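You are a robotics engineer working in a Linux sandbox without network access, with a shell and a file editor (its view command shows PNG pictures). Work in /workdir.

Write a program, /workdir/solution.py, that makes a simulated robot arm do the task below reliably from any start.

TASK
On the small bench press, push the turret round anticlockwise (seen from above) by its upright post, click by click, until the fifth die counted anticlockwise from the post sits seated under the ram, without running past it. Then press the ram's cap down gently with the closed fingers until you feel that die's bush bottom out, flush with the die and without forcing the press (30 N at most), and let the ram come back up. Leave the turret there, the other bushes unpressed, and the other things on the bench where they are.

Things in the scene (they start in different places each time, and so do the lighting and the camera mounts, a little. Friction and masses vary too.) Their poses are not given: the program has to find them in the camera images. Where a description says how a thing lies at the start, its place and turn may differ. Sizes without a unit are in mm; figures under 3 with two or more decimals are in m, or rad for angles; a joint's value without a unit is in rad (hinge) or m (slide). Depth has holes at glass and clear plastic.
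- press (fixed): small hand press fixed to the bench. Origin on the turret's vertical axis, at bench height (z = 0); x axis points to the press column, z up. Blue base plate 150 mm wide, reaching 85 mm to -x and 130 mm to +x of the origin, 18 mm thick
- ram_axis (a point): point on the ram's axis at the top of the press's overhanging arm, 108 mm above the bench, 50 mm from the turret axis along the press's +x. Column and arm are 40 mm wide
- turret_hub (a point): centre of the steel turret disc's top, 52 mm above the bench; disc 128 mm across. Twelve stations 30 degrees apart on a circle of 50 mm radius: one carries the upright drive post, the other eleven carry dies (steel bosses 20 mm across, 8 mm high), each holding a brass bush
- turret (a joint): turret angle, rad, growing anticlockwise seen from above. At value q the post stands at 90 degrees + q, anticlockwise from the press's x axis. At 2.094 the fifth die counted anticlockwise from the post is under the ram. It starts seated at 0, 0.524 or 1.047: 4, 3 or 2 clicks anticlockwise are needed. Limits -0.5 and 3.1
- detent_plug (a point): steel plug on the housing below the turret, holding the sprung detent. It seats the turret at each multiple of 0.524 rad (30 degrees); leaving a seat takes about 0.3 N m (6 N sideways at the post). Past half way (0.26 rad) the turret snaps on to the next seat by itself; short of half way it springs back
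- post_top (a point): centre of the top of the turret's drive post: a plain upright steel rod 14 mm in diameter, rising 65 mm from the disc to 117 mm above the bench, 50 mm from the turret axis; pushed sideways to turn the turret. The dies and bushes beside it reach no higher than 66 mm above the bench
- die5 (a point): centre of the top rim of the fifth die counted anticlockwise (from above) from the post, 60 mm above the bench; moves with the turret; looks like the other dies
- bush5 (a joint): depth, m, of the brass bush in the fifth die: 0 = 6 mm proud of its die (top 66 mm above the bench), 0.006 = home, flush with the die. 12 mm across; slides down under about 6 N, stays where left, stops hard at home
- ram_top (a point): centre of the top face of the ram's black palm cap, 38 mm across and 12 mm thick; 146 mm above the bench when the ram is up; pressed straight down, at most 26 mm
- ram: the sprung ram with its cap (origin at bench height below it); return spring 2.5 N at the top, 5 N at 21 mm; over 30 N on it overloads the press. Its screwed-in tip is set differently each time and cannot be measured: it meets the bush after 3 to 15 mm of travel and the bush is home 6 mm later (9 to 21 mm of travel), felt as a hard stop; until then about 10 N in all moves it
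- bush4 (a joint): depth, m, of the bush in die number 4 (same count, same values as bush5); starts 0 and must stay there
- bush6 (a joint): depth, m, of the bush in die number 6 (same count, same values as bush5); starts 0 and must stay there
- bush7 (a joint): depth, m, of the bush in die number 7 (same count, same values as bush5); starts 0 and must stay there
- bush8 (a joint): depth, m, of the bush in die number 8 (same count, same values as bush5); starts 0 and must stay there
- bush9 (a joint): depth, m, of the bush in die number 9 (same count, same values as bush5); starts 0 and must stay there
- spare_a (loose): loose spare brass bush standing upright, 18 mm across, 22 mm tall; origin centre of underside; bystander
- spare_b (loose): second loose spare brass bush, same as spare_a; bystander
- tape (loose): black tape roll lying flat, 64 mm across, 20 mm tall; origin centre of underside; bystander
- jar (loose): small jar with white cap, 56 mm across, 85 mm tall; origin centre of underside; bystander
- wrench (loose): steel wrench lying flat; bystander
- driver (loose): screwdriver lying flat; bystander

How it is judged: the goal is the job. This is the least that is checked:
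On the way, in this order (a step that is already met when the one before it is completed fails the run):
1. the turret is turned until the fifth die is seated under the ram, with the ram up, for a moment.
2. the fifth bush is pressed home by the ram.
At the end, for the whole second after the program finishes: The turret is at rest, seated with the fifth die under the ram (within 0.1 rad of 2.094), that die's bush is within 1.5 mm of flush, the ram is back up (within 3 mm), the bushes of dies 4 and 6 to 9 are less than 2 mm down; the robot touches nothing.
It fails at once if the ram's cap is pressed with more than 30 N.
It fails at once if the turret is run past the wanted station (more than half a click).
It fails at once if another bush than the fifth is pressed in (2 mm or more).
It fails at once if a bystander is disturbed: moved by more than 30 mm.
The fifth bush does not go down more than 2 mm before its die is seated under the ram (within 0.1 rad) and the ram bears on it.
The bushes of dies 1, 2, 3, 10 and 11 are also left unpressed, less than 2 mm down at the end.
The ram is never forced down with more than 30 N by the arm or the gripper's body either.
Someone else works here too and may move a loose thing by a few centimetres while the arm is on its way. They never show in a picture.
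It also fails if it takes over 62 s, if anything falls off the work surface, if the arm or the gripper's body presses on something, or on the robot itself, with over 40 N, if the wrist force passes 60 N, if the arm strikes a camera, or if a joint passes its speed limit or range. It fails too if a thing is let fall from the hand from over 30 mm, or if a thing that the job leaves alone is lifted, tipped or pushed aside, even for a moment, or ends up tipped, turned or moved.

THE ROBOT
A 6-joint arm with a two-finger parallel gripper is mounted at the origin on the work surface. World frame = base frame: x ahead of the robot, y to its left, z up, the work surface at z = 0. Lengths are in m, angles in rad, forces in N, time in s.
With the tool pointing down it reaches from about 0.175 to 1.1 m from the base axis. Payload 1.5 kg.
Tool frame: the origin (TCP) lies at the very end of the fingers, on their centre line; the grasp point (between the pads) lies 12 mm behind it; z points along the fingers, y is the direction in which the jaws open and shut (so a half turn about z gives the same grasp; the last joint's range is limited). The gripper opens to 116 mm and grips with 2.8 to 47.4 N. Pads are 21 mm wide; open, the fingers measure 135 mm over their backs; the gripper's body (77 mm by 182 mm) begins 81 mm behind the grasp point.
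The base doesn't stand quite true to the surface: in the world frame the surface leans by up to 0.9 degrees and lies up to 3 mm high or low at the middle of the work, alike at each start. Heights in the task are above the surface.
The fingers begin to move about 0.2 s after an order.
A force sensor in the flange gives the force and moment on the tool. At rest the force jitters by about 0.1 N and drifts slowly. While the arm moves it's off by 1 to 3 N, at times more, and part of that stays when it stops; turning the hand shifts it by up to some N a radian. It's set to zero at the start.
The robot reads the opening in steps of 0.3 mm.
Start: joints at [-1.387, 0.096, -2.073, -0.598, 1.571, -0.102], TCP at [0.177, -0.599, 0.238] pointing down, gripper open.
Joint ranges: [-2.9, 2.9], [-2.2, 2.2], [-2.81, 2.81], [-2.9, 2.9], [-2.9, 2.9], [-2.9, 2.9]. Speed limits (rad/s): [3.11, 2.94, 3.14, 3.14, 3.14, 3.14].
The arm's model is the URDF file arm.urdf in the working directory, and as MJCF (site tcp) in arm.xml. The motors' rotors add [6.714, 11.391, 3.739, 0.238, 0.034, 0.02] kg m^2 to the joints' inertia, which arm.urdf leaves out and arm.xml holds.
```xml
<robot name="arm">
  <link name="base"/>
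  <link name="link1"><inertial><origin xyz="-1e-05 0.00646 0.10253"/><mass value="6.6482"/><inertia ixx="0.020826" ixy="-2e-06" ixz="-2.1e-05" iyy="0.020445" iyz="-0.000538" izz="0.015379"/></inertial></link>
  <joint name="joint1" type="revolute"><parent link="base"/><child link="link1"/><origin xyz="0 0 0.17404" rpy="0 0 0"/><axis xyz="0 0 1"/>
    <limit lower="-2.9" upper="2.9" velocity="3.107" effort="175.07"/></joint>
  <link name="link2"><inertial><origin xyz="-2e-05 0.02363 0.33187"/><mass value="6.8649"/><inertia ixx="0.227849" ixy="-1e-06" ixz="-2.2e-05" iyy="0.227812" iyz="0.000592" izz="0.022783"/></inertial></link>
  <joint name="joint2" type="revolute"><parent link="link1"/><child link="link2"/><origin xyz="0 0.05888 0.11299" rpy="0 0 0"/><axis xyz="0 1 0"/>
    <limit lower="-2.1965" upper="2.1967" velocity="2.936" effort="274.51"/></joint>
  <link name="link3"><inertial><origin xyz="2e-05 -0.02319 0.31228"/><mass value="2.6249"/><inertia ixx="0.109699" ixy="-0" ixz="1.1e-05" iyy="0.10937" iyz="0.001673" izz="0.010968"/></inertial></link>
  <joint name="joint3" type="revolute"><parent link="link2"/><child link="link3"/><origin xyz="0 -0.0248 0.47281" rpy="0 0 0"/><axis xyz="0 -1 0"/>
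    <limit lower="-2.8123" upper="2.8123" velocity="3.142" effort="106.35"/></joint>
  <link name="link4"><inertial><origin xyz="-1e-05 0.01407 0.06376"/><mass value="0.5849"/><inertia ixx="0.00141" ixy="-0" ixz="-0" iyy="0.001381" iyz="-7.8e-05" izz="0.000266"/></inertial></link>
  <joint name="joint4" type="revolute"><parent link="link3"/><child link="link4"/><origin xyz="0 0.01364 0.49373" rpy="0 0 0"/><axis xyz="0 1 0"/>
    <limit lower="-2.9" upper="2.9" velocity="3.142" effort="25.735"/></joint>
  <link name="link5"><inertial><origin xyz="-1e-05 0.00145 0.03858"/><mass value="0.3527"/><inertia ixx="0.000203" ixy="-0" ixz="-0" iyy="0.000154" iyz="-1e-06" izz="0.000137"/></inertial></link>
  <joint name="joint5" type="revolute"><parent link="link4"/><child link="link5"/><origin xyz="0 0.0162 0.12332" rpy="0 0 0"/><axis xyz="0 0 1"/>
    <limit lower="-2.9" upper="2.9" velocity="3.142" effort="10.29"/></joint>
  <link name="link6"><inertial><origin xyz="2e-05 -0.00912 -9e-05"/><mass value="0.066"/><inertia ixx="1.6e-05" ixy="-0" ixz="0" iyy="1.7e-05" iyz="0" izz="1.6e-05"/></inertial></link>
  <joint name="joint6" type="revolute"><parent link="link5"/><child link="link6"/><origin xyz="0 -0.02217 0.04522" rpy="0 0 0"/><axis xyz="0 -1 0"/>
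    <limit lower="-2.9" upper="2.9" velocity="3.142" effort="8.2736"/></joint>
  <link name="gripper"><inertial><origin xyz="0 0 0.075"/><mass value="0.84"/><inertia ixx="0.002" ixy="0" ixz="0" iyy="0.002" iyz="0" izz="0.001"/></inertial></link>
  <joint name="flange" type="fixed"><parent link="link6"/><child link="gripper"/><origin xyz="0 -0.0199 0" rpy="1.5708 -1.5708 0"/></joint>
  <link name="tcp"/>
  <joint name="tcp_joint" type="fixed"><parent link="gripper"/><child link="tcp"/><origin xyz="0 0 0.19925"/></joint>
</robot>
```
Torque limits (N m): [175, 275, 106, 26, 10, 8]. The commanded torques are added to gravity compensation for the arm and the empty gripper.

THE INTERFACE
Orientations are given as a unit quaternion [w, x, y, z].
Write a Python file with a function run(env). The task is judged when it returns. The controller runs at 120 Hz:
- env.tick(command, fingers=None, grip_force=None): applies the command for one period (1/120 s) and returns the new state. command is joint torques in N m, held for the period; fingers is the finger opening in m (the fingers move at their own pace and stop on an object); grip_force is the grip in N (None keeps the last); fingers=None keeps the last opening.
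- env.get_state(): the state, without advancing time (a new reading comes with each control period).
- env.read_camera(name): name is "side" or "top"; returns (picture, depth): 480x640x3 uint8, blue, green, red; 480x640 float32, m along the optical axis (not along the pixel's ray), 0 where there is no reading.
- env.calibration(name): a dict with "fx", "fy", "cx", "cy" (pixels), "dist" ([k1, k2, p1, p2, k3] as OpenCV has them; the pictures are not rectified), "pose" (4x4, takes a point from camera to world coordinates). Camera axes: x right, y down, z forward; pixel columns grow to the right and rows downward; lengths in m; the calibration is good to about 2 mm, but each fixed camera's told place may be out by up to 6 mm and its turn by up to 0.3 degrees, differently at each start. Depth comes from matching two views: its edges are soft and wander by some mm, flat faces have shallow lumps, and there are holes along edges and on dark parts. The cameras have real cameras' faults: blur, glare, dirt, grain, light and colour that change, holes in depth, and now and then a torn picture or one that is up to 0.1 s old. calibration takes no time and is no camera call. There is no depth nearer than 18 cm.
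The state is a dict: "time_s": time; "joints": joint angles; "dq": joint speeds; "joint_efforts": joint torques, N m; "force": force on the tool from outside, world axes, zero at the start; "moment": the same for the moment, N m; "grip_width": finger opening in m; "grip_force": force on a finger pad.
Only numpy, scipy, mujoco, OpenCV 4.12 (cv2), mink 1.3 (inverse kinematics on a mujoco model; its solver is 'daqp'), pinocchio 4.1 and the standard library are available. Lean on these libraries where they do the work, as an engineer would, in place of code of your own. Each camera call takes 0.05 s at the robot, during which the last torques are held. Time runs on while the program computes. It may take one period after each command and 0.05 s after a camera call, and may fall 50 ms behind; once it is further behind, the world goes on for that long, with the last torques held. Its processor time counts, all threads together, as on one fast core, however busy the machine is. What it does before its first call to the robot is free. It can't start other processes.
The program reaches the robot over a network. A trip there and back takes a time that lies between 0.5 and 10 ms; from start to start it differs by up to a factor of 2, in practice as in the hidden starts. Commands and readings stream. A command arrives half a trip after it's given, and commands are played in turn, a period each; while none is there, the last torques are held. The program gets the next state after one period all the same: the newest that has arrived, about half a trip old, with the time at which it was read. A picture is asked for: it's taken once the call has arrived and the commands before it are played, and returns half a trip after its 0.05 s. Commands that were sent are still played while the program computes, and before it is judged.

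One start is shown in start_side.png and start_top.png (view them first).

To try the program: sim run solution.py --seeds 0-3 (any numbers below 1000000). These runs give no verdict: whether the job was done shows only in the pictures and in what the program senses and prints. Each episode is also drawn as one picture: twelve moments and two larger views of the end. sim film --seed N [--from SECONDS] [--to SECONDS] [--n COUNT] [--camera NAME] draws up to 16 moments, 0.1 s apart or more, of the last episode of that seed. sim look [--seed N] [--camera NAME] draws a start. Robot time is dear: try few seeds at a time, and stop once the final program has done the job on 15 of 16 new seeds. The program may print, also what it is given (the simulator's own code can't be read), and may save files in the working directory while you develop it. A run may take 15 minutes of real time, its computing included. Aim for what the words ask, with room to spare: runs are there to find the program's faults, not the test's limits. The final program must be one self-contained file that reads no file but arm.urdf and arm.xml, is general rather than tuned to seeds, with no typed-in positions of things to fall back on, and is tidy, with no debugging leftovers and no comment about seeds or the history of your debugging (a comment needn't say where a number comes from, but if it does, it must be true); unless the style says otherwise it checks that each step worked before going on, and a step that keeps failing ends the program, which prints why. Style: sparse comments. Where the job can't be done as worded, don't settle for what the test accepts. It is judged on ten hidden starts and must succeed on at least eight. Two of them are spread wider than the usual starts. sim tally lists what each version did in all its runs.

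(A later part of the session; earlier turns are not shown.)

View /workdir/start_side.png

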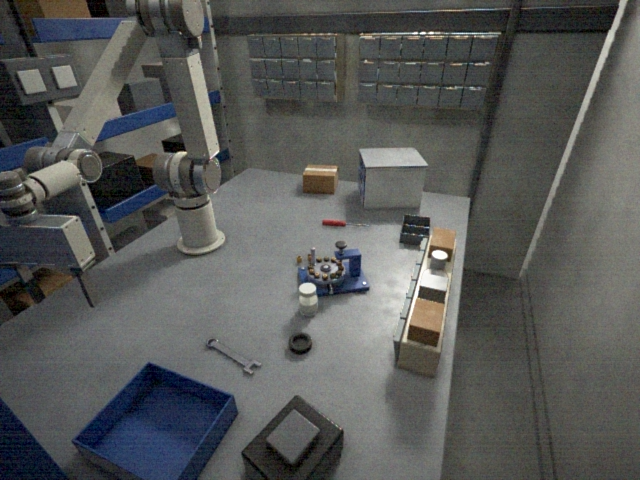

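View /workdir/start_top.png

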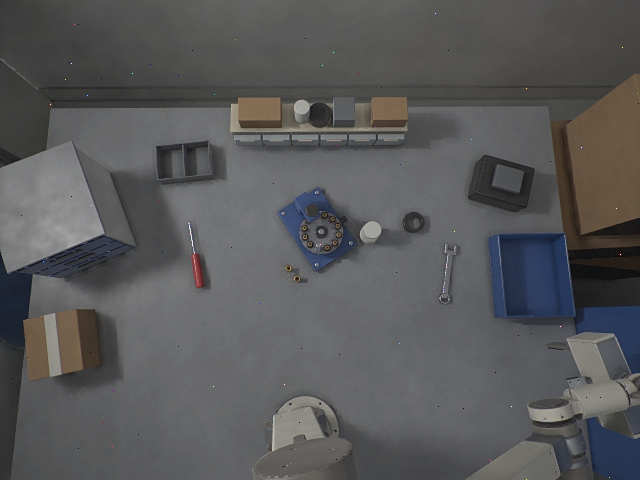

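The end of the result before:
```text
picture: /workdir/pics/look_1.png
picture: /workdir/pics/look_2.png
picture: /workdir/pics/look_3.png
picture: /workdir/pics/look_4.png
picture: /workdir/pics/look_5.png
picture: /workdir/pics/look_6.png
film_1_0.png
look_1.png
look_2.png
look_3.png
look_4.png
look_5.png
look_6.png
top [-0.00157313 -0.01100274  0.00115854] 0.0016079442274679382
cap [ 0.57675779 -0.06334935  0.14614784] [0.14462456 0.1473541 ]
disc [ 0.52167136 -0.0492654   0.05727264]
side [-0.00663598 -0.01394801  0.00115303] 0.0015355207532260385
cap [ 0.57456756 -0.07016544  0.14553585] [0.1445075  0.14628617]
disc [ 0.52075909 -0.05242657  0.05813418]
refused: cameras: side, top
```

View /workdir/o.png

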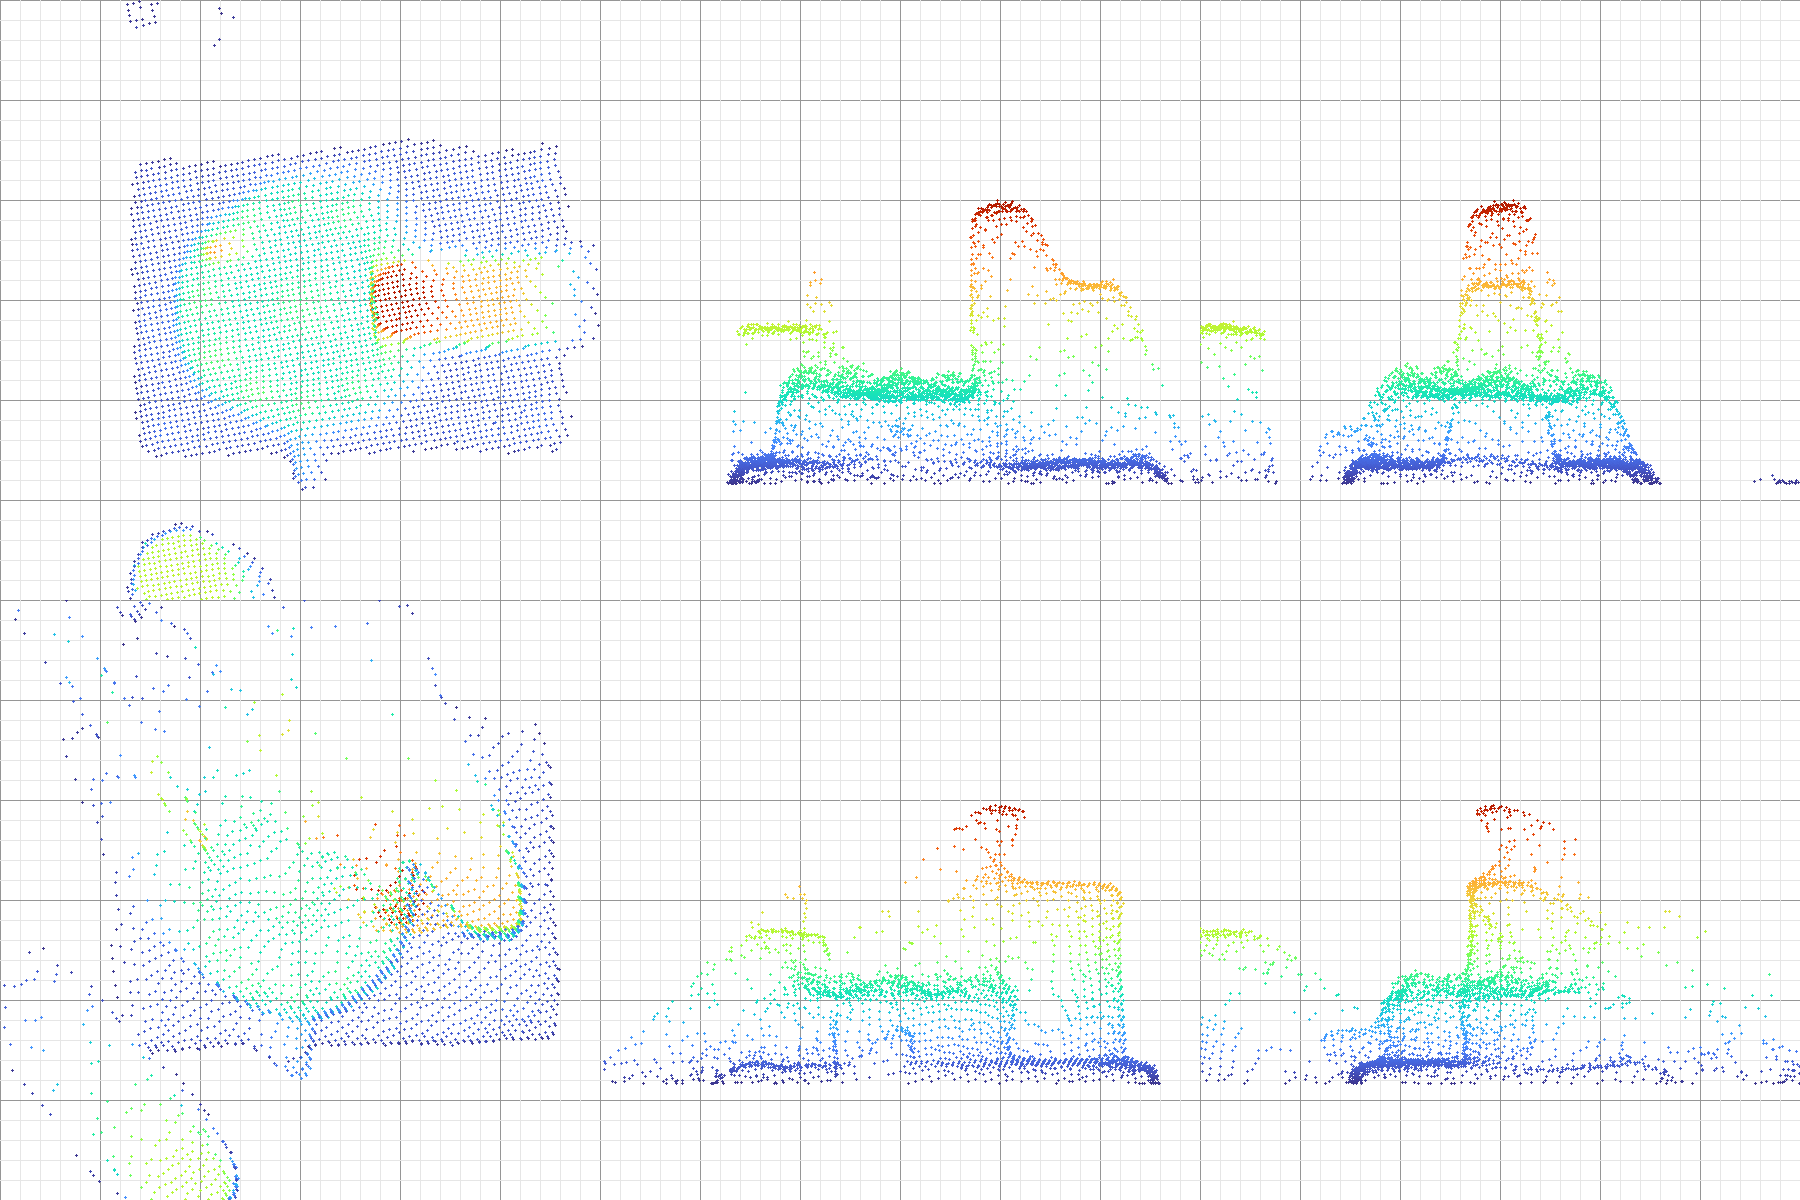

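```bash
cd /workdir; python3 -c "
import cv2,numpy as np
I=[cv2.imread('pics/look_%d.png'%i) for i in range(1,7)];print(I[0].shape)
I=[cv2.resize(i[80:340,170:470],None,fx=2,fy=2,interpolation=cv2.INTER_CUBIC) for i in I]
cv2.imwrite('o.png',np.vstack([np.hstack(I[:3]),np.hstack(I[3:])]))
import pickle
d=pickle.load(open('data/g0.pkl','rb'))
m=np.median([a[0] for a in d['side']],0).astype(np.uint8)
cv2.imwrite('o2.png',cv2.resize(m[160:360,:160],None,fx=5,fy=5,interpolation=cv2.INTER_CUBIC))"
```

View /workdir/o.png

View /workdir/o2.png

```text
(480, 640, 3)
```

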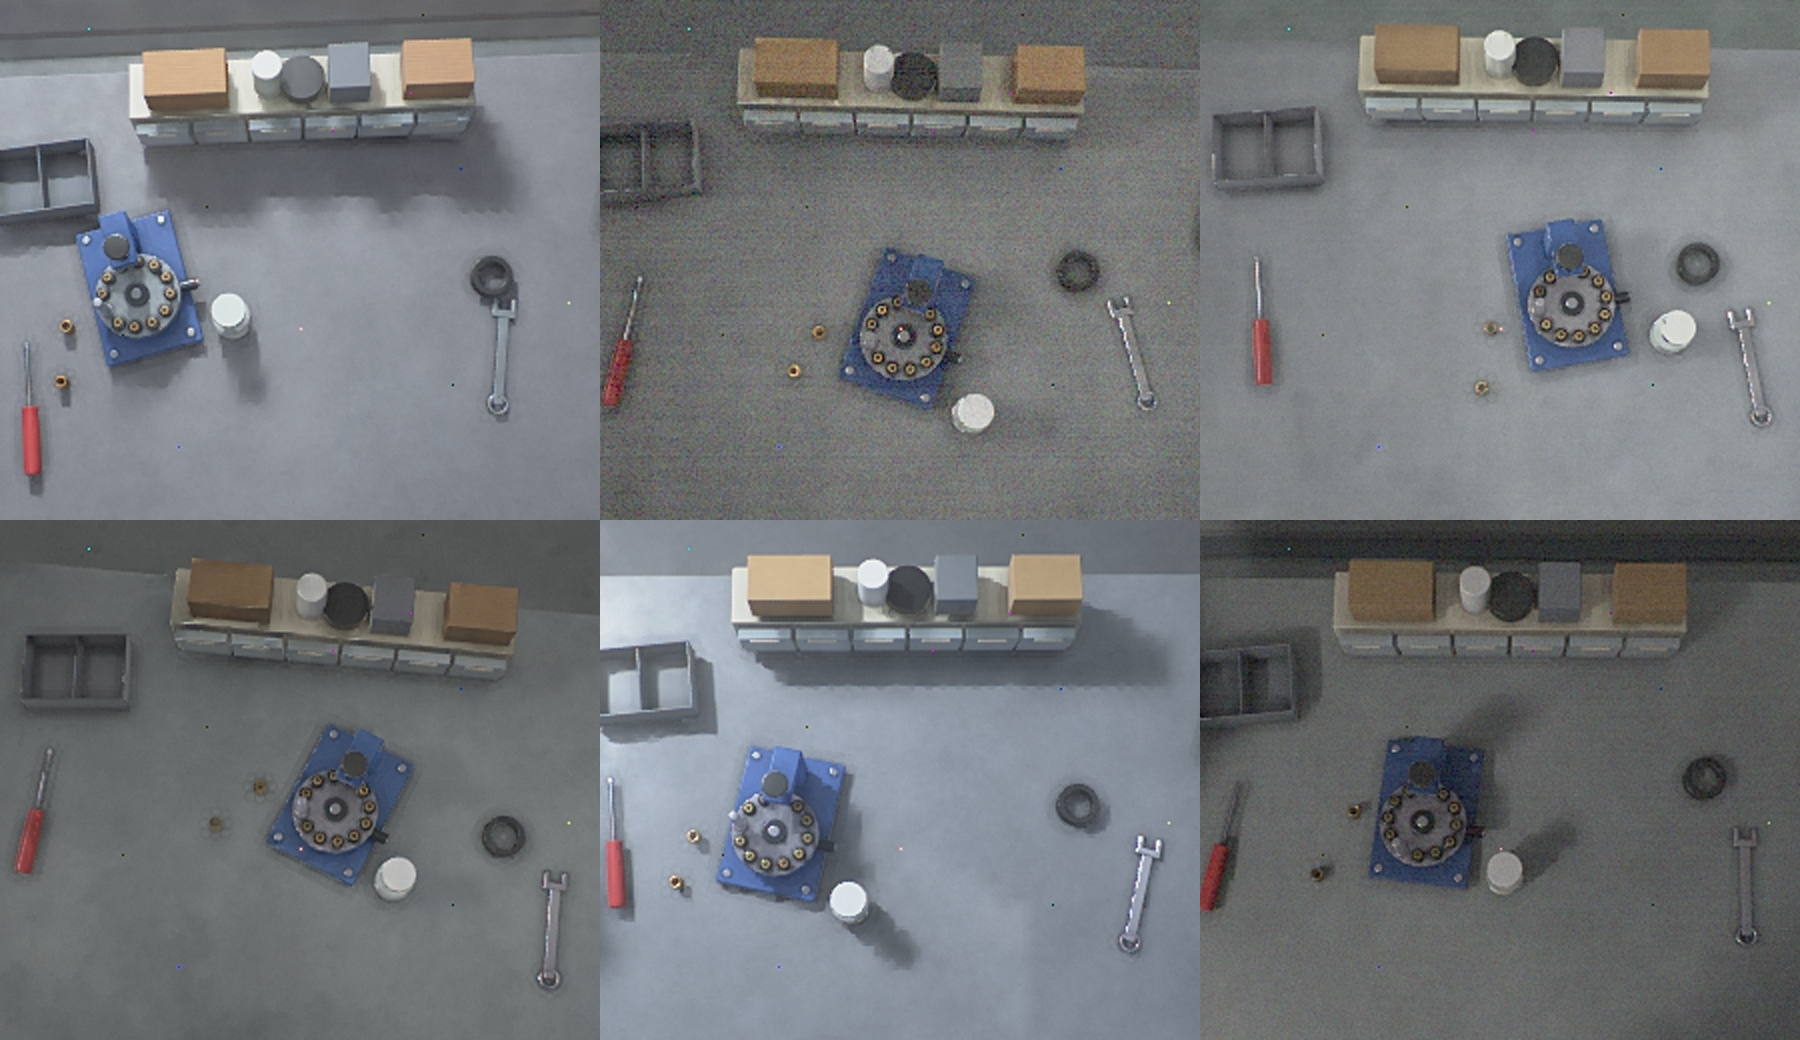

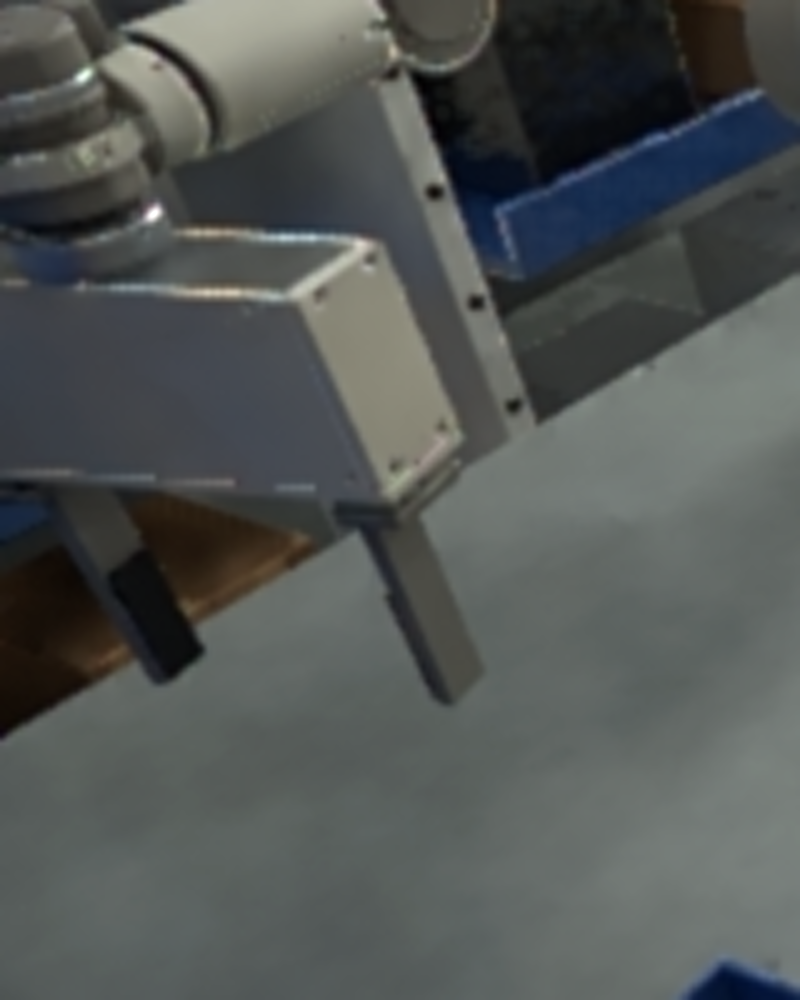

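```bash
cd /workdir; cat > per.py <<'E'
import cv2
import numpy as np
from scipy.optimize import least_squares
from scipy.spatial.transform import Rotation

CLICK = np.pi / 6
GOAL = 4
RING = 0.050
POST_RADIUS, POST_TOP, DISC_TOP, CAP_TOP = 0.007, 0.117, 0.052, 0.146

# The press in its own frame. Boxes: (low corner, high corner); cylinders: (x, y, radius, bottom, top).
BOXES = [((-0.085, -0.075, 0.0), (0.130, 0.075, 0.018)),
         ((0.080, -0.020, 0.0), (0.112, 0.020, 0.108)),
         ((0.035, -0.020, 0.092), (0.112, 0.020, 0.108))]
CYLINDERS = [(0.0, 0.0, 0.060, 0.0, 0.042), (0.0, 0.0, 0.064, 0.042, 0.056), (RING, 0.0, 0.007, 0.108, 0.134)]
DEPTH_BLUR = 1.3


class Failure(Exception):
    pass


def rot_z(angle):
    return Rotation.from_euler("z", angle).as_matrix()


def post_angle(seat):
    return np.pi / 2 + seat * CLICK


def on_ring(angle, z=0.0):
    return np.array([RING * np.cos(angle), RING * np.sin(angle), z])


def post(seat):
    return (*on_ring(post_angle(seat))[:2], POST_RADIUS, DISC_TOP, POST_TOP)


def cap(travel=0.0):
    return (RING, 0.0, 0.019, CAP_TOP - 0.012 - travel, CAP_TOP - travel)


def cast(eye, rays, boxes, cylinders):
    """Depth at which each ray first meets one of the solids."""
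    depth = np.full(rays.shape[1:], np.inf, np.float32)
    eye = eye.astype(np.float32)
    inverse = 1 / np.where(rays == 0, np.float32(1e-9), rays)

    def slab(axis, low, high):
        a, b = (low - eye[axis]) * inverse[axis], (high - eye[axis]) * inverse[axis]
        return np.minimum(a, b), np.maximum(a, b)

    for low, high in boxes:
        enter, leave = zip(*(slab(k, low[k], high[k]) for k in range(3)))
        enter, leave = np.maximum.reduce(enter), np.minimum.reduce(leave)
        depth = np.where(enter < leave, np.minimum(depth, enter), depth)
    flat = rays[0] ** 2 + rays[1] ** 2 + 1e-12
    for x, y, radius, bottom, top in cylinders:
        dx, dy = float(x - eye[0]), float(y - eye[1])
        middle = (dx * rays[0] + dy * rays[1]) / flat
        half_sq = (radius ** 2 - (dx * rays[1] - dy * rays[0]) ** 2 / flat) / flat
        half = np.sqrt(np.maximum(half_sq, 0))
        enter, leave = slab(2, bottom, top)
        enter, leave = np.maximum(enter, middle - half), np.minimum(leave, middle + half)
        depth = np.where(enter < leave, np.minimum(depth, enter), depth)
    return depth


def median_depth(frames):
    stack = np.sort(np.array(frames), axis=0)
    valid = (stack > 0).sum(axis=0)
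    middle = len(frames) - 1 - np.maximum(valid - 1, 0) // 2
    depth = np.take_along_axis(stack, middle[None], axis=0)[0]
    return np.where(valid >= 2, depth, np.nan)


class View:
    """One fixed camera and the press's pose as this camera sees it."""

    def __init__(self, calibration, depth):
        c = calibration
        self.matrix = np.array([[c["fx"], 0, c["cx"]], [0, c["fy"], c["cy"]], [0, 0, 1]])
        self.dist = np.asarray(c["dist"], float)
        self.turn, self.eye = np.asarray(c["pose"])[:3, :3], np.asarray(c["pose"])[:3, 3]
        self.depth = depth
        v, u = np.mgrid[0:depth.shape[0], 0:depth.shape[1]]
        keep = np.isfinite(depth)
        self.points = self.rays(u[keep], v[keep]) * depth[keep][:, None] + self.eye

    def rays(self, u, v):
        pixels = np.stack([u, v], axis=-1).reshape(-1, 1, 2).astype(float)
        xy = cv2.undistortPoints(pixels, self.matrix, self.dist).reshape(-1, 2)
        return np.c_[xy, np.ones(len(xy))] @ self.turn.T

    def fit_bench(self, centre, radius):
        """The bench as z = plane . (x, y, 1)."""
        p = self.points[::3]
        p = p[np.hypot(*(p[:, :2] - centre).T) < radius]
        rows, plane = np.c_[p[:, :2], np.ones(len(p))], np.zeros(3)
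        for band in (0.025, 0.012, 0.006, 0.004):
            flat = np.abs(p[:, 2] - rows @ plane) < band
            if flat.sum() < 200:
                raise Failure("the bench is not visible")
            plane = np.linalg.lstsq(rows[flat], p[flat, 2], rcond=None)[0]
        self.plane = plane

    def search(self):
        """Rough (x, y, yaw) of the press, by matching its height map within the arm's reach."""
        cell, half, corner, size = 0.006, 24, np.array([0.0, -0.75]), (180, 250)
        self.fit_bench(np.array([0.5, 0.0]), 0.4)
        p = self.points
        index = np.round((p[:, :2] - corner) / cell).astype(int)
        height = p[:, 2] - p[:, :2] @ self.plane[:2] - self.plane[2]
        keep = (index >= 0).all(axis=1) & (index < size).all(axis=1)
        heights = np.zeros(size, np.float32)
        np.maximum.at(heights, tuple(index[keep].T), np.minimum(height[keep], 0.2).astype(np.float32))
        heights = cv2.GaussianBlur(heights, (0, 0), 1.0)
        grid = np.mgrid[-half:half + 1, -half:half + 1] * cell
        best = (np.inf, None)
        for yaw in np.radians(np.arange(-180, 180, 10)):
            x, y = np.tensordot(rot_z(-yaw)[:2, :2], grid, 1)
            model = np.zeros(x.shape, np.float32)
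            for low, high in BOXES:
                inside = (x > low[0]) & (x < high[0]) & (y > low[1]) & (y < high[1])
                model[inside] = np.maximum(model[inside], high[2])
            for cx, cy, radius, _, top in CYLINDERS + [cap()]:
                inside = np.hypot(x - cx, y - cy) < radius
                model[inside] = np.maximum(model[inside], top)
            mask = cv2.dilate((model > 0).astype(np.float32), np.ones((3, 3)))
            cost = cv2.matchTemplate(heights, cv2.GaussianBlur(model, (0, 0), 1.0), cv2.TM_SQDIFF, mask=mask)
            lowest, _, (j, i), _ = cv2.minMaxLoc(cost / mask.sum())
            if lowest < best[0]:
                best = (lowest, np.r_[corner + (np.array([i, j]) + half) * cell, yaw])
        return best[1]

    def frame(self, pose):
        lean = Rotation.from_rotvec([self.plane[1], -self.plane[0], 0]).as_matrix()
        return lean @ rot_z(pose[2]), np.r_[pose[:2], self.plane @ np.r_[pose[:2], 1]]

    def focus(self, pose):
        turn, origin = self.frame(pose)
        corners = [(x, y, z) for x in (-0.095, 0.14) for y in (-0.085, 0.085) for z in (0, 0.03)]
        corners += [(x, y, 0.16) for x in (-0.07, 0.12) for y in (-0.06, 0.06)]
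        seen = (np.array(corners) @ turn.T + origin - self.eye) @ self.turn
        pixels = cv2.projectPoints(seen, np.zeros(3), np.zeros(3), self.matrix, self.dist)[0].reshape(-1, 2)
        (u0, v0), (u1, v1) = np.clip([pixels.min(0), pixels.max(0)], 0, self.depth.shape[::-1]).astype(int)
        if min(u1 - u0, v1 - v0) < 20:
            raise Failure("the press is outside a camera's picture")
        self.window = np.s_[v0:v1, u0:u1]
        v, u = np.mgrid[2 * v0:2 * v1, 2 * u0:2 * u1] / 2 - 0.25
        self.window_rays = self.rays(u, v).T.reshape(3, *u.shape).astype(np.float32)

    def render(self, pose, parts):
        turn, origin = self.frame(pose)
        eye = turn.T @ (self.eye - origin)
        rays = np.tensordot(turn.T.astype(np.float32), self.window_rays, 1)
        depth = np.minimum(cast(eye, rays, BOXES, CYLINDERS + parts), float(-eye[2]) / rays[2])
        depth = cv2.resize(depth, None, fx=0.5, fy=0.5, interpolation=cv2.INTER_AREA)
        return cv2.GaussianBlur(depth, (0, 0), DEPTH_BLUR)

    def misfit(self, pose, parts):
        return np.nan_to_num(self.render(pose, parts) - self.depth[self.window])

    def refine(self, pose, parts):
        """Fit the pose by comparing a rendered, blurred depth picture with the measured one."""
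        self.fit_bench(pose[:2], 0.25)
        self.focus(pose)
        steps = np.diag([0.001, 0.001, 0.015])
        for scale in (0.03, 0.015, 0.008, 0.005, 0.005, 0.005):
            error = self.misfit(pose, parts).ravel()
            slopes = np.array([(self.misfit(pose + s, parts) - self.misfit(pose - s, parts)).ravel() / 2 for s in steps]).T
            weight = 1 / np.sqrt(1 + (error / scale) ** 2) / np.sqrt(1 + (slopes ** 2).sum(axis=1) / 0.005 ** 2)
            pose = pose - steps @ np.linalg.lstsq(slopes * weight[:, None], error * weight, rcond=None)[0]
        self.pose = pose

    def post_evidence(self, seats):
        """For each seat, the share of a post standing there that shows in the depth."""
        bare = self.render(self.pose, [cap()])
        seen = bare - self.depth[self.window]
        shares = []
        for seat in seats:
            expected = bare - self.render(self.pose, [cap(), post(seat)])
            use = np.isfinite(seen) & (expected > 0.005) & (seen < 0.25)
            shares.append((seen[use] @ expected[use]) / (expected[use] @ expected[use] + 1e-3))
        return np.array(shares)
E
cat > t.py <<'E'
import per,pickle,time,sys
from per import *
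np.set_printoptions(precision=4,suppress=True)
d=pickle.load(open('data/g0.pkl','rb'))
t=time.process_time()
V={n:View(d['cal'][n],median_depth([a[1] for a in d[n]])) for n in('top','side')};print(time.process_time()-t)
p=V['top'].search();print(p,time.process_time()-t)
for n,v in V.items():
    v.refine(p,[cap()]);p=v.pose;print(p,v.post_evidence(range(-1,6)),time.process_time()-t)
def f(x):
    x=x/100
    per.BOXES[1:]=[((x[0],-.02,0),(x[1],.02,.108)),((x[2],-.02,x[3]),(x[1],.02,.108))]
    per.CYLINDERS[:]=[(0,0,x[4],0,.042),(0,0,.064,.042,x[5]),(RING,0,x[6],.108,.134)]
    per.DEPTH_BLUR=x[7]*20
    return np.concatenate([v.misfit(v.pose+x[8+3*i:11+3*i]-.05,[cap(),post(2)]).ravel() for i,v in enumerate(V.values())]).astype(float)
x0=np.array([8,11.2,3.5,9.2,6,5.6,.7,6.5]+[5]*6)
def J(x): return np.array([(f(x+e*.07)-f(x-e*.07))/.14 for e in np.eye(len(x))]).T
r=least_squares(f,x0,J,loss='cauchy',f_scale=.005,max_nfev=30);print(r.x);f(r.x)
ims=[]
for i,v in enumerate(V.values()):
    e=v.misfit(v.pose+r.x[8+3*i:11+3*i]/100-.05,[cap(),post(2)])
    im=cv2.applyColorMap(np.clip(128+e/.03*128,0,255).astype(np.uint8),cv2.COLORMAP_JET)
    ims.append(cv2.resize(im,(700,700),interpolation=0))
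cv2.imwrite('o.png',np.hstack(ims))
E
python3 t.py
```

View /workdir/o.png

```text
0.43840063000000007
[ 0.528  -0.054  -0.1745] 0.8748722480000002
[ 0.5281 -0.0563 -0.179 ] [ 0.0283 -0.0103  0.0251  0.7805  0.1134  0.1569  0.1507] 0.9517471720000001
[ 0.5235 -0.0566 -0.1893] [ 0.     -0.0133  0.064   1.0381  0.0696  0.0279  0.0868] 1.0349935820000002
[ 8.3778 11.3174  3.2101  9.5197  5.8726  5.5074  0.4414  5.0798  5.0379
  4.9901  4.9044  4.9148  4.9376  4.9242]
```

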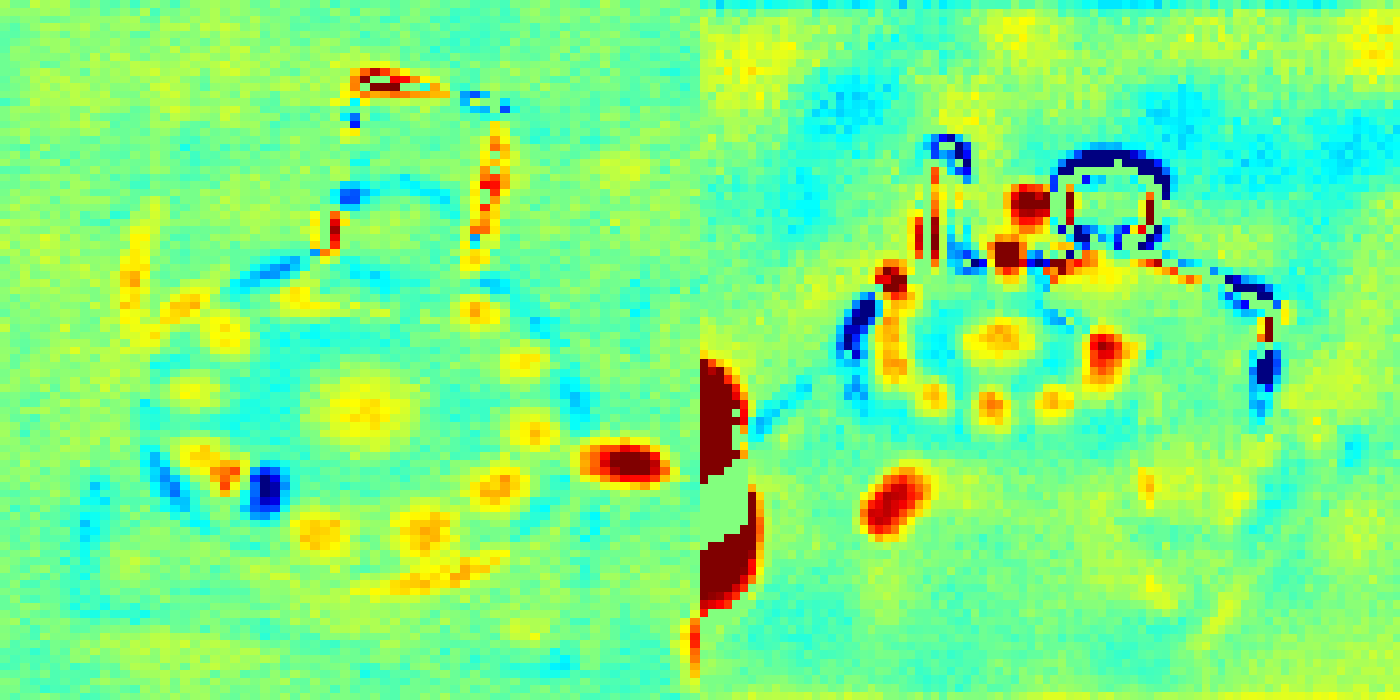

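```bash
cd /workdir; python3 - <<'E'
s=open('per.py').read()
a=s.index('BOXES =');b=s.index('class Failure')
s=s[:a]+'''BOXES = [((-0.085, -0.075, 0.0), (0.130, 0.075, 0.018)),
         ((0.084, -0.020, 0.0), (0.113, 0.020, 0.108)),
         ((0.032, -0.020, 0.095), (0.113, 0.020, 0.108))]
CYLINDERS = [(0.0, 0.0, 0.059, 0.0, 0.042), (0.0, 0.0, 0.064, 0.042, DISC_TOP),
             (0.0, 0.0, 0.016, DISC_TOP, 0.061), (RING, 0.0, 0.005, 0.108, 0.134)]
CYLINDERS += [(RING * np.cos(k * CLICK), RING * np.sin(k * CLICK), 0.009, DISC_TOP, 0.063) for k in range(12)]
DEPTH_BLUR = 1.0


'''+s[b:]
s=s.replace("import numpy as np","import mink\nimport mujoco\nimport numpy as np").replace("from scipy.optimize import least_squares\n","")
open('per.py','w').write(s)
E
cat > arm.py <<'E'


class Arm:
    """Torque control that follows a tool pose, and the tool's measured position and force."""

    def __init__(self, env):
        self.env = env
        self.model = mujoco.MjModel.from_xml_path("arm.xml")
        self.model.opt.gravity[:] = 0
        self.data = mujoco.MjData(self.model)
        self.ik = mink.Configuration(self.model)
        self.task = mink.FrameTask("tcp", "site", position_cost=1.0, orientation_cost=0.3)
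        self.limits = [mink.ConfigurationLimit(self.model)]
        self.mass = np.zeros((6, 6))
        self.integral = np.zeros(6)
        self.force_zero = np.zeros(3)
        self.forces = deque(maxlen=4)
        self.log = []
        self.resume()

    def resume(self):
        """Take the present pose as the reference."""
        self.sense(self.env.get_state())
        self.q_ref, self.dq_ref = self.q.copy(), np.zeros(6)
        self.goal, self.goal_turn = self.position, self.data.site("tcp").xmat.reshape(3, 3).copy()
        self.ik.update(self.q_ref)

    def sense(self, state):
        self.state = state
        self.q, self.dq = np.array(state["joints"]), np.array(state["dq"])
        self.data.qpos[:], self.data.qvel[:] = self.q, self.dq
        mujoco.mj_forward(self.model, self.data)
        self.position = self.data.site("tcp").xpos.copy()
        self.forces.append(np.array(state["force"]))
        self.force = np.mean(self.forces, axis=0) - self.force_zero

    def step(self, position, turn):
        self.goal, self.goal_turn = position, turn
        self.task.set_target(mink.SE3.from_rotation_and_translation(mink.SO3.from_matrix(turn), position))
        for _ in range(2):
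            self.ik.integrate_inplace(mink.solve_ik(self.ik, [self.task], DT, "daqp", 1e-9, limits=self.limits), DT)
        self.track(self.ik.q)

    def track(self, q_ref):
        dq_ref = (q_ref - self.q_ref) / DT
        ddq_ref = np.clip((dq_ref - self.dq_ref) / DT, -6, 6)
        error = self.q_ref - 1.5 * DT * dq_ref - self.q
        self.q_ref, self.dq_ref = q_ref, dq_ref
        mujoco.mj_fullM(self.model, self.mass, self.data.qM)
        spring = self.mass @ (BANDWIDTH ** 2 * error)
        self.integral = np.clip(self.integral + 4.0 * DT * spring, -INTEGRAL_LIMIT, INTEGRAL_LIMIT)
        torque = spring + self.integral + self.data.qfrc_bias
        torque += self.mass @ (ddq_ref + 1.5 * BANDWIDTH * (dq_ref - self.dq))
        self.sense(self.env.tick(np.clip(torque, -TORQUE_LIMIT, TORQUE_LIMIT)))
        self.log.append(np.r_[self.state['time_s'], self.q, self.dq, q_ref, torque, self.position, self.goal, self.state['force'], self.state['joint_efforts'], self.state['moment']])

    def hold(self, seconds):
        for _ in range(round(seconds / DT)):
            self.track(self.q_ref)

    def move(self, position, turn, seconds):
        start, start_turn = self.goal, self.goal_turn
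        swing = Rotation.from_matrix(turn @ start_turn.T).as_rotvec()
        for s in smooth_steps(seconds):
            self.step(start + s * (position - start), Rotation.from_rotvec(s * swing).as_matrix() @ start_turn)


def smooth_steps(seconds):
    t = np.linspace(0, 1, round(seconds / DT) + 1)[1:]
    return t ** 3 * (10 - 15 * t + 6 * t * t)
E
cat > x1.py <<'E'
from collections import deque
import pickle,os,time
DT=1/120;BANDWIDTH=20.;INTEGRAL_LIMIT=np.array([20,25,20,5,3,2.]);TORQUE_LIMIT=.8*np.array([175,275,106,26,10,8])
def run(env):
    np.set_printoptions(precision=4,suppress=True)
    a=Arm(env);env.tick(np.zeros(6),fingers=0.,grip_force=30)
    out={'cal':{n:env.calibration(n) for n in('side','top')},'side':[],'top':[]}
    for i in range(7):
        for n in('side','top'): out[n].append(env.read_camera(n))
    a.resume();print(a.goal_turn,a.goal)
    D=np.diag([1,-1,-1.]);y0=np.arctan2(a.goal_turn[1,0],a.goal_turn[0,0]);print(y0)
    R=lambda y:rot_z(y)@D
    a.move(a.goal+[0,0,.06],R(y0),.8)
    a.move(np.array([.5,0,.25]),R(y0+1.3),2.5);a.hold(.7);print(a.q)
    c=np.array([.5,-.05,.25])
    for k in range(3):
        for s in smooth_steps(1.5):
            an=(k+s)*CLICK;a.step(c+on_ring(np.pi/2+an),R(y0+1.3+an))
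        a.hold(.3)
    print(a.q)
    p=a.goal
    for i in range(240): a.step(p-[0,0,.008*i*DT],a.goal_turn)
    a.hold(.5)
    out['log']=np.array(a.log)
    pickle.dump(out,open('data/x1.pkl','wb'))
E
cat per.py arm.py x1.py > e1.py; python3 -c "import mujoco;print(mujoco.__version__, mujoco.mj_fullM.__doc__);import matplotlib"; python3 - <<'E'
import numpy as np,e1,time
class Env:
    q=np.array([-1.387,0.096,-2.073,-0.598,1.571,-0.102])
    def get_state(s): return dict(time_s=0,joints=s.q,dq=0*s.q,force=np.zeros(3),moment=np.zeros(3),joint_efforts=s.q)
    def tick(s,*a,**k): return s.get_state()
a=e1.Arm(Env());t=time.process_time();a.move(a.goal+[0,0,.06],a.goal_turn,1);print((time.process_time()-t)/120,a.goal_turn,np.diag(a.mass))
E
```

```text
3.10.0 mj_fullM(m: mujoco._structs.MjModel, d: mujoco._structs.MjData, dst: typing.Annotated[numpy.typing.NDArray[numpy.float64], "[m, n]", "flags.writeable", "flags.c_contiguous"]) -> None

Convert sparse inertia matrix into full (i.e. dense) matrix.

Traceback (most recent call last):
  File "<string>", line 1, in <module>
    import mujoco;print(mujoco.__version__, mujoco.mj_fullM.__doc__);import matplotlib
                                                                     ^^^^^^^^^^^^^^^^^
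ModuleNotFoundError: No module named 'matplotlib'
Traceback (most recent call last):
  File "<stdin>", line 6, in <module>
  File "/workdir/e1.py", line 253, in move
    self.step(start + s * (position - start), Rotation.from_rotvec(s * swing).as_matrix() @ start_turn)
    ~~~~~~~~~^^^^^^^^^^^^^^^^^^^^^^^^^^^^^^^^^^^^^^^^^^^^^^^^^^^^^^^^^^^^^^^^^^^^^^^^^^^^^^^^^^^^^^^^^^
  File "/workdir/e1.py", line 230, in step
    self.track(self.ik.q)
    ~~~~~~~~~~^^^^^^^^^^^
  File "/workdir/e1.py", line 237, in track
    mujoco.mj_fullM(self.model, self.mass, self.data.qM)
    ~~~~~~~~~~~~~~~^^^^^^^^^^^^^^^^^^^^^^^^^^^^^^^^^^^^^
TypeError: mj_fullM(): incompatible function arguments. The following argument types are supported:
    1. (m: mujoco._structs.MjModel, d: mujoco._structs.MjData, dst: typing.Annotated[numpy.typing.NDArray[numpy.float64], "[m, n]", "flags.writeable", "flags.c_contiguous"]) -> None

Invoked with: <mujoco._structs.MjModel object at 0x7fdb5016ae70>, array([[0., 0., 0., 0., 0., 0.],
       [0., 0., 0., 0., 0., 0.],
       [0., 0., 0., 0., 0., 0.],
       [0., 0., 0., 0., 0., 0.],
       [0., 0., 0., 0., 0., 0.],
       [0., 0., 0., 0., 0., 0.]]), array([ 7.77442516e+00,  1.36481416e+01, -2.11960264e-01,  4.86447152e+00,
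       -6.94893391e-01, -4.29005807e-02,  2.90534082e-01, -1.81122703e-01,
        1.45286115e-01,  6.39061508e-03,  4.77308831e-02, -3.01655945e-06,
        1.02622773e-05, -1.10653214e-05,  6.21178868e-02,  2.08170006e-02,
        1.92234603e-07,  1.54159786e-07,  1.07220129e-07,  3.34430435e-07,
       -1.01328772e-03])
```

```bash
cd /workdir; sed -i 's/mj_fullM(self.model, self.mass, self.data.qM)/mj_fullM(self.model, self.data, self.mass)/' arm.py; cat per.py arm.py x1.py > e1.py;python3 - <<'E'
import numpy as np,e1,time
class Env:
    q=np.array([-1.387,0.096,-2.073,-0.598,1.571,-0.102])
    def get_state(s): return dict(time_s=0,joints=s.q,dq=0*s.q,force=np.zeros(3),moment=np.zeros(3),joint_efforts=s.q)
    def tick(s,*a,**k): return s.get_state()
a=e1.Arm(Env());t=time.process_time();a.move(a.goal+[0,0,.06],a.goal_turn,1);print((time.process_time()-t)/120,a.goal_turn,np.diag(a.mass))
E
cat > plot.py <<'E'
import numpy as np,cv2
C=[(0,0,220),(0,160,0),(220,0,0),(0,160,200),(200,0,200),(160,160,0)]
def plot(t,panels,fn='o.png',W=1700,H=230):
    out=[]
    for name,Y in panels:
        Y=np.asarray(Y).reshape(len(t),-1);im=np.full((H,W,3),255,np.uint8);lo,hi=Y.min(),Y.max()+1e-12
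        X=lambda x:70+(x-t[0])/(t[-1]-t[0])*(W-80);F=lambda y:H-15-(y-lo)/(hi-lo)*(H-30)
        for x in np.arange(np.ceil(t[0]),t[-1],1): cv2.line(im,(int(X(x)),0),(int(X(x)),H),(225,)*3);cv2.putText(im,'%d'%x,(int(X(x)),H-2),0,.4,(0,0,0))
        for y in np.linspace(lo,hi,6): cv2.line(im,(70,int(F(y))),(W,int(F(y))),(225,)*3);cv2.putText(im,'%.3g'%y,(2,int(F(y))+4),0,.4,(0,0,0))
        for k in range(Y.shape[1]): cv2.polylines(im,[np.c_[X(t),F(Y[:,k])].astype(np.int32)],False,C[k%6],1,cv2.LINE_AA)
        cv2.putText(im,name,(80,14),0,.5,(0,0,0));out.append(im)
    cv2.imwrite(fn,np.vstack(out))
E
sim run e1.py --seeds 1 && python3 -c "
import pickle;from plot import *
L=pickle.load(open('data/x1.pkl','rb'))['log'];t=L[:,0];print(np.unique(np.round(np.diff(t)*120,1),return_counts=True))
plot(t,[('dq',L[:,7:13]),('qerr',L[:,13:19]-L[:,1:7]-2.5/120*L[:,7:13]),('tau123',L[:,19:22]),('tau456',L[:,22:25]),('perr mm',1e3*np.clip(L[:,28:31]-L[:,25:28],-.005,.005)),('F',L[:,31:34])])"
```

View /workdir/o.png

```text
0.00048203170833333215 [[ 2.81918037e-01 -9.59438478e-01  1.66542961e-04]
 [-9.59438475e-01 -2.81917995e-01  2.38502244e-04]
 [-1.81876773e-04 -2.27025809e-04 -9.99999958e-01]] [ 7.77442516 13.64814156  4.86447152  0.29053408  0.04773088  0.020817  ]
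seed 1: ran (14.02 s)
  peaks (forces smoothed over 0.04 s; joint_speed as a share of its limit): {'wrist_N': 0.87, 'joint_speed': 0.36}
  printed:
    [[ 0.2829 -0.9592 -0.0003]
     [-0.9592 -0.2829  0.0016]
     [-0.0016 -0.0002 -1.    ]] [ 0.1767 -0.599   0.2377]
    -1.2840096699070087
    [-0.1268 -0.1968 -2.3208 -0.5533  1.5708 -0.1414]
    [-0.2525 -0.3222 -2.4104 -0.5172  1.5708 -1.851 ]
seed 1 drawn, picture: /workdir/pics/film_2_1.png
1 run
(array([1.]), array([1427]))
```

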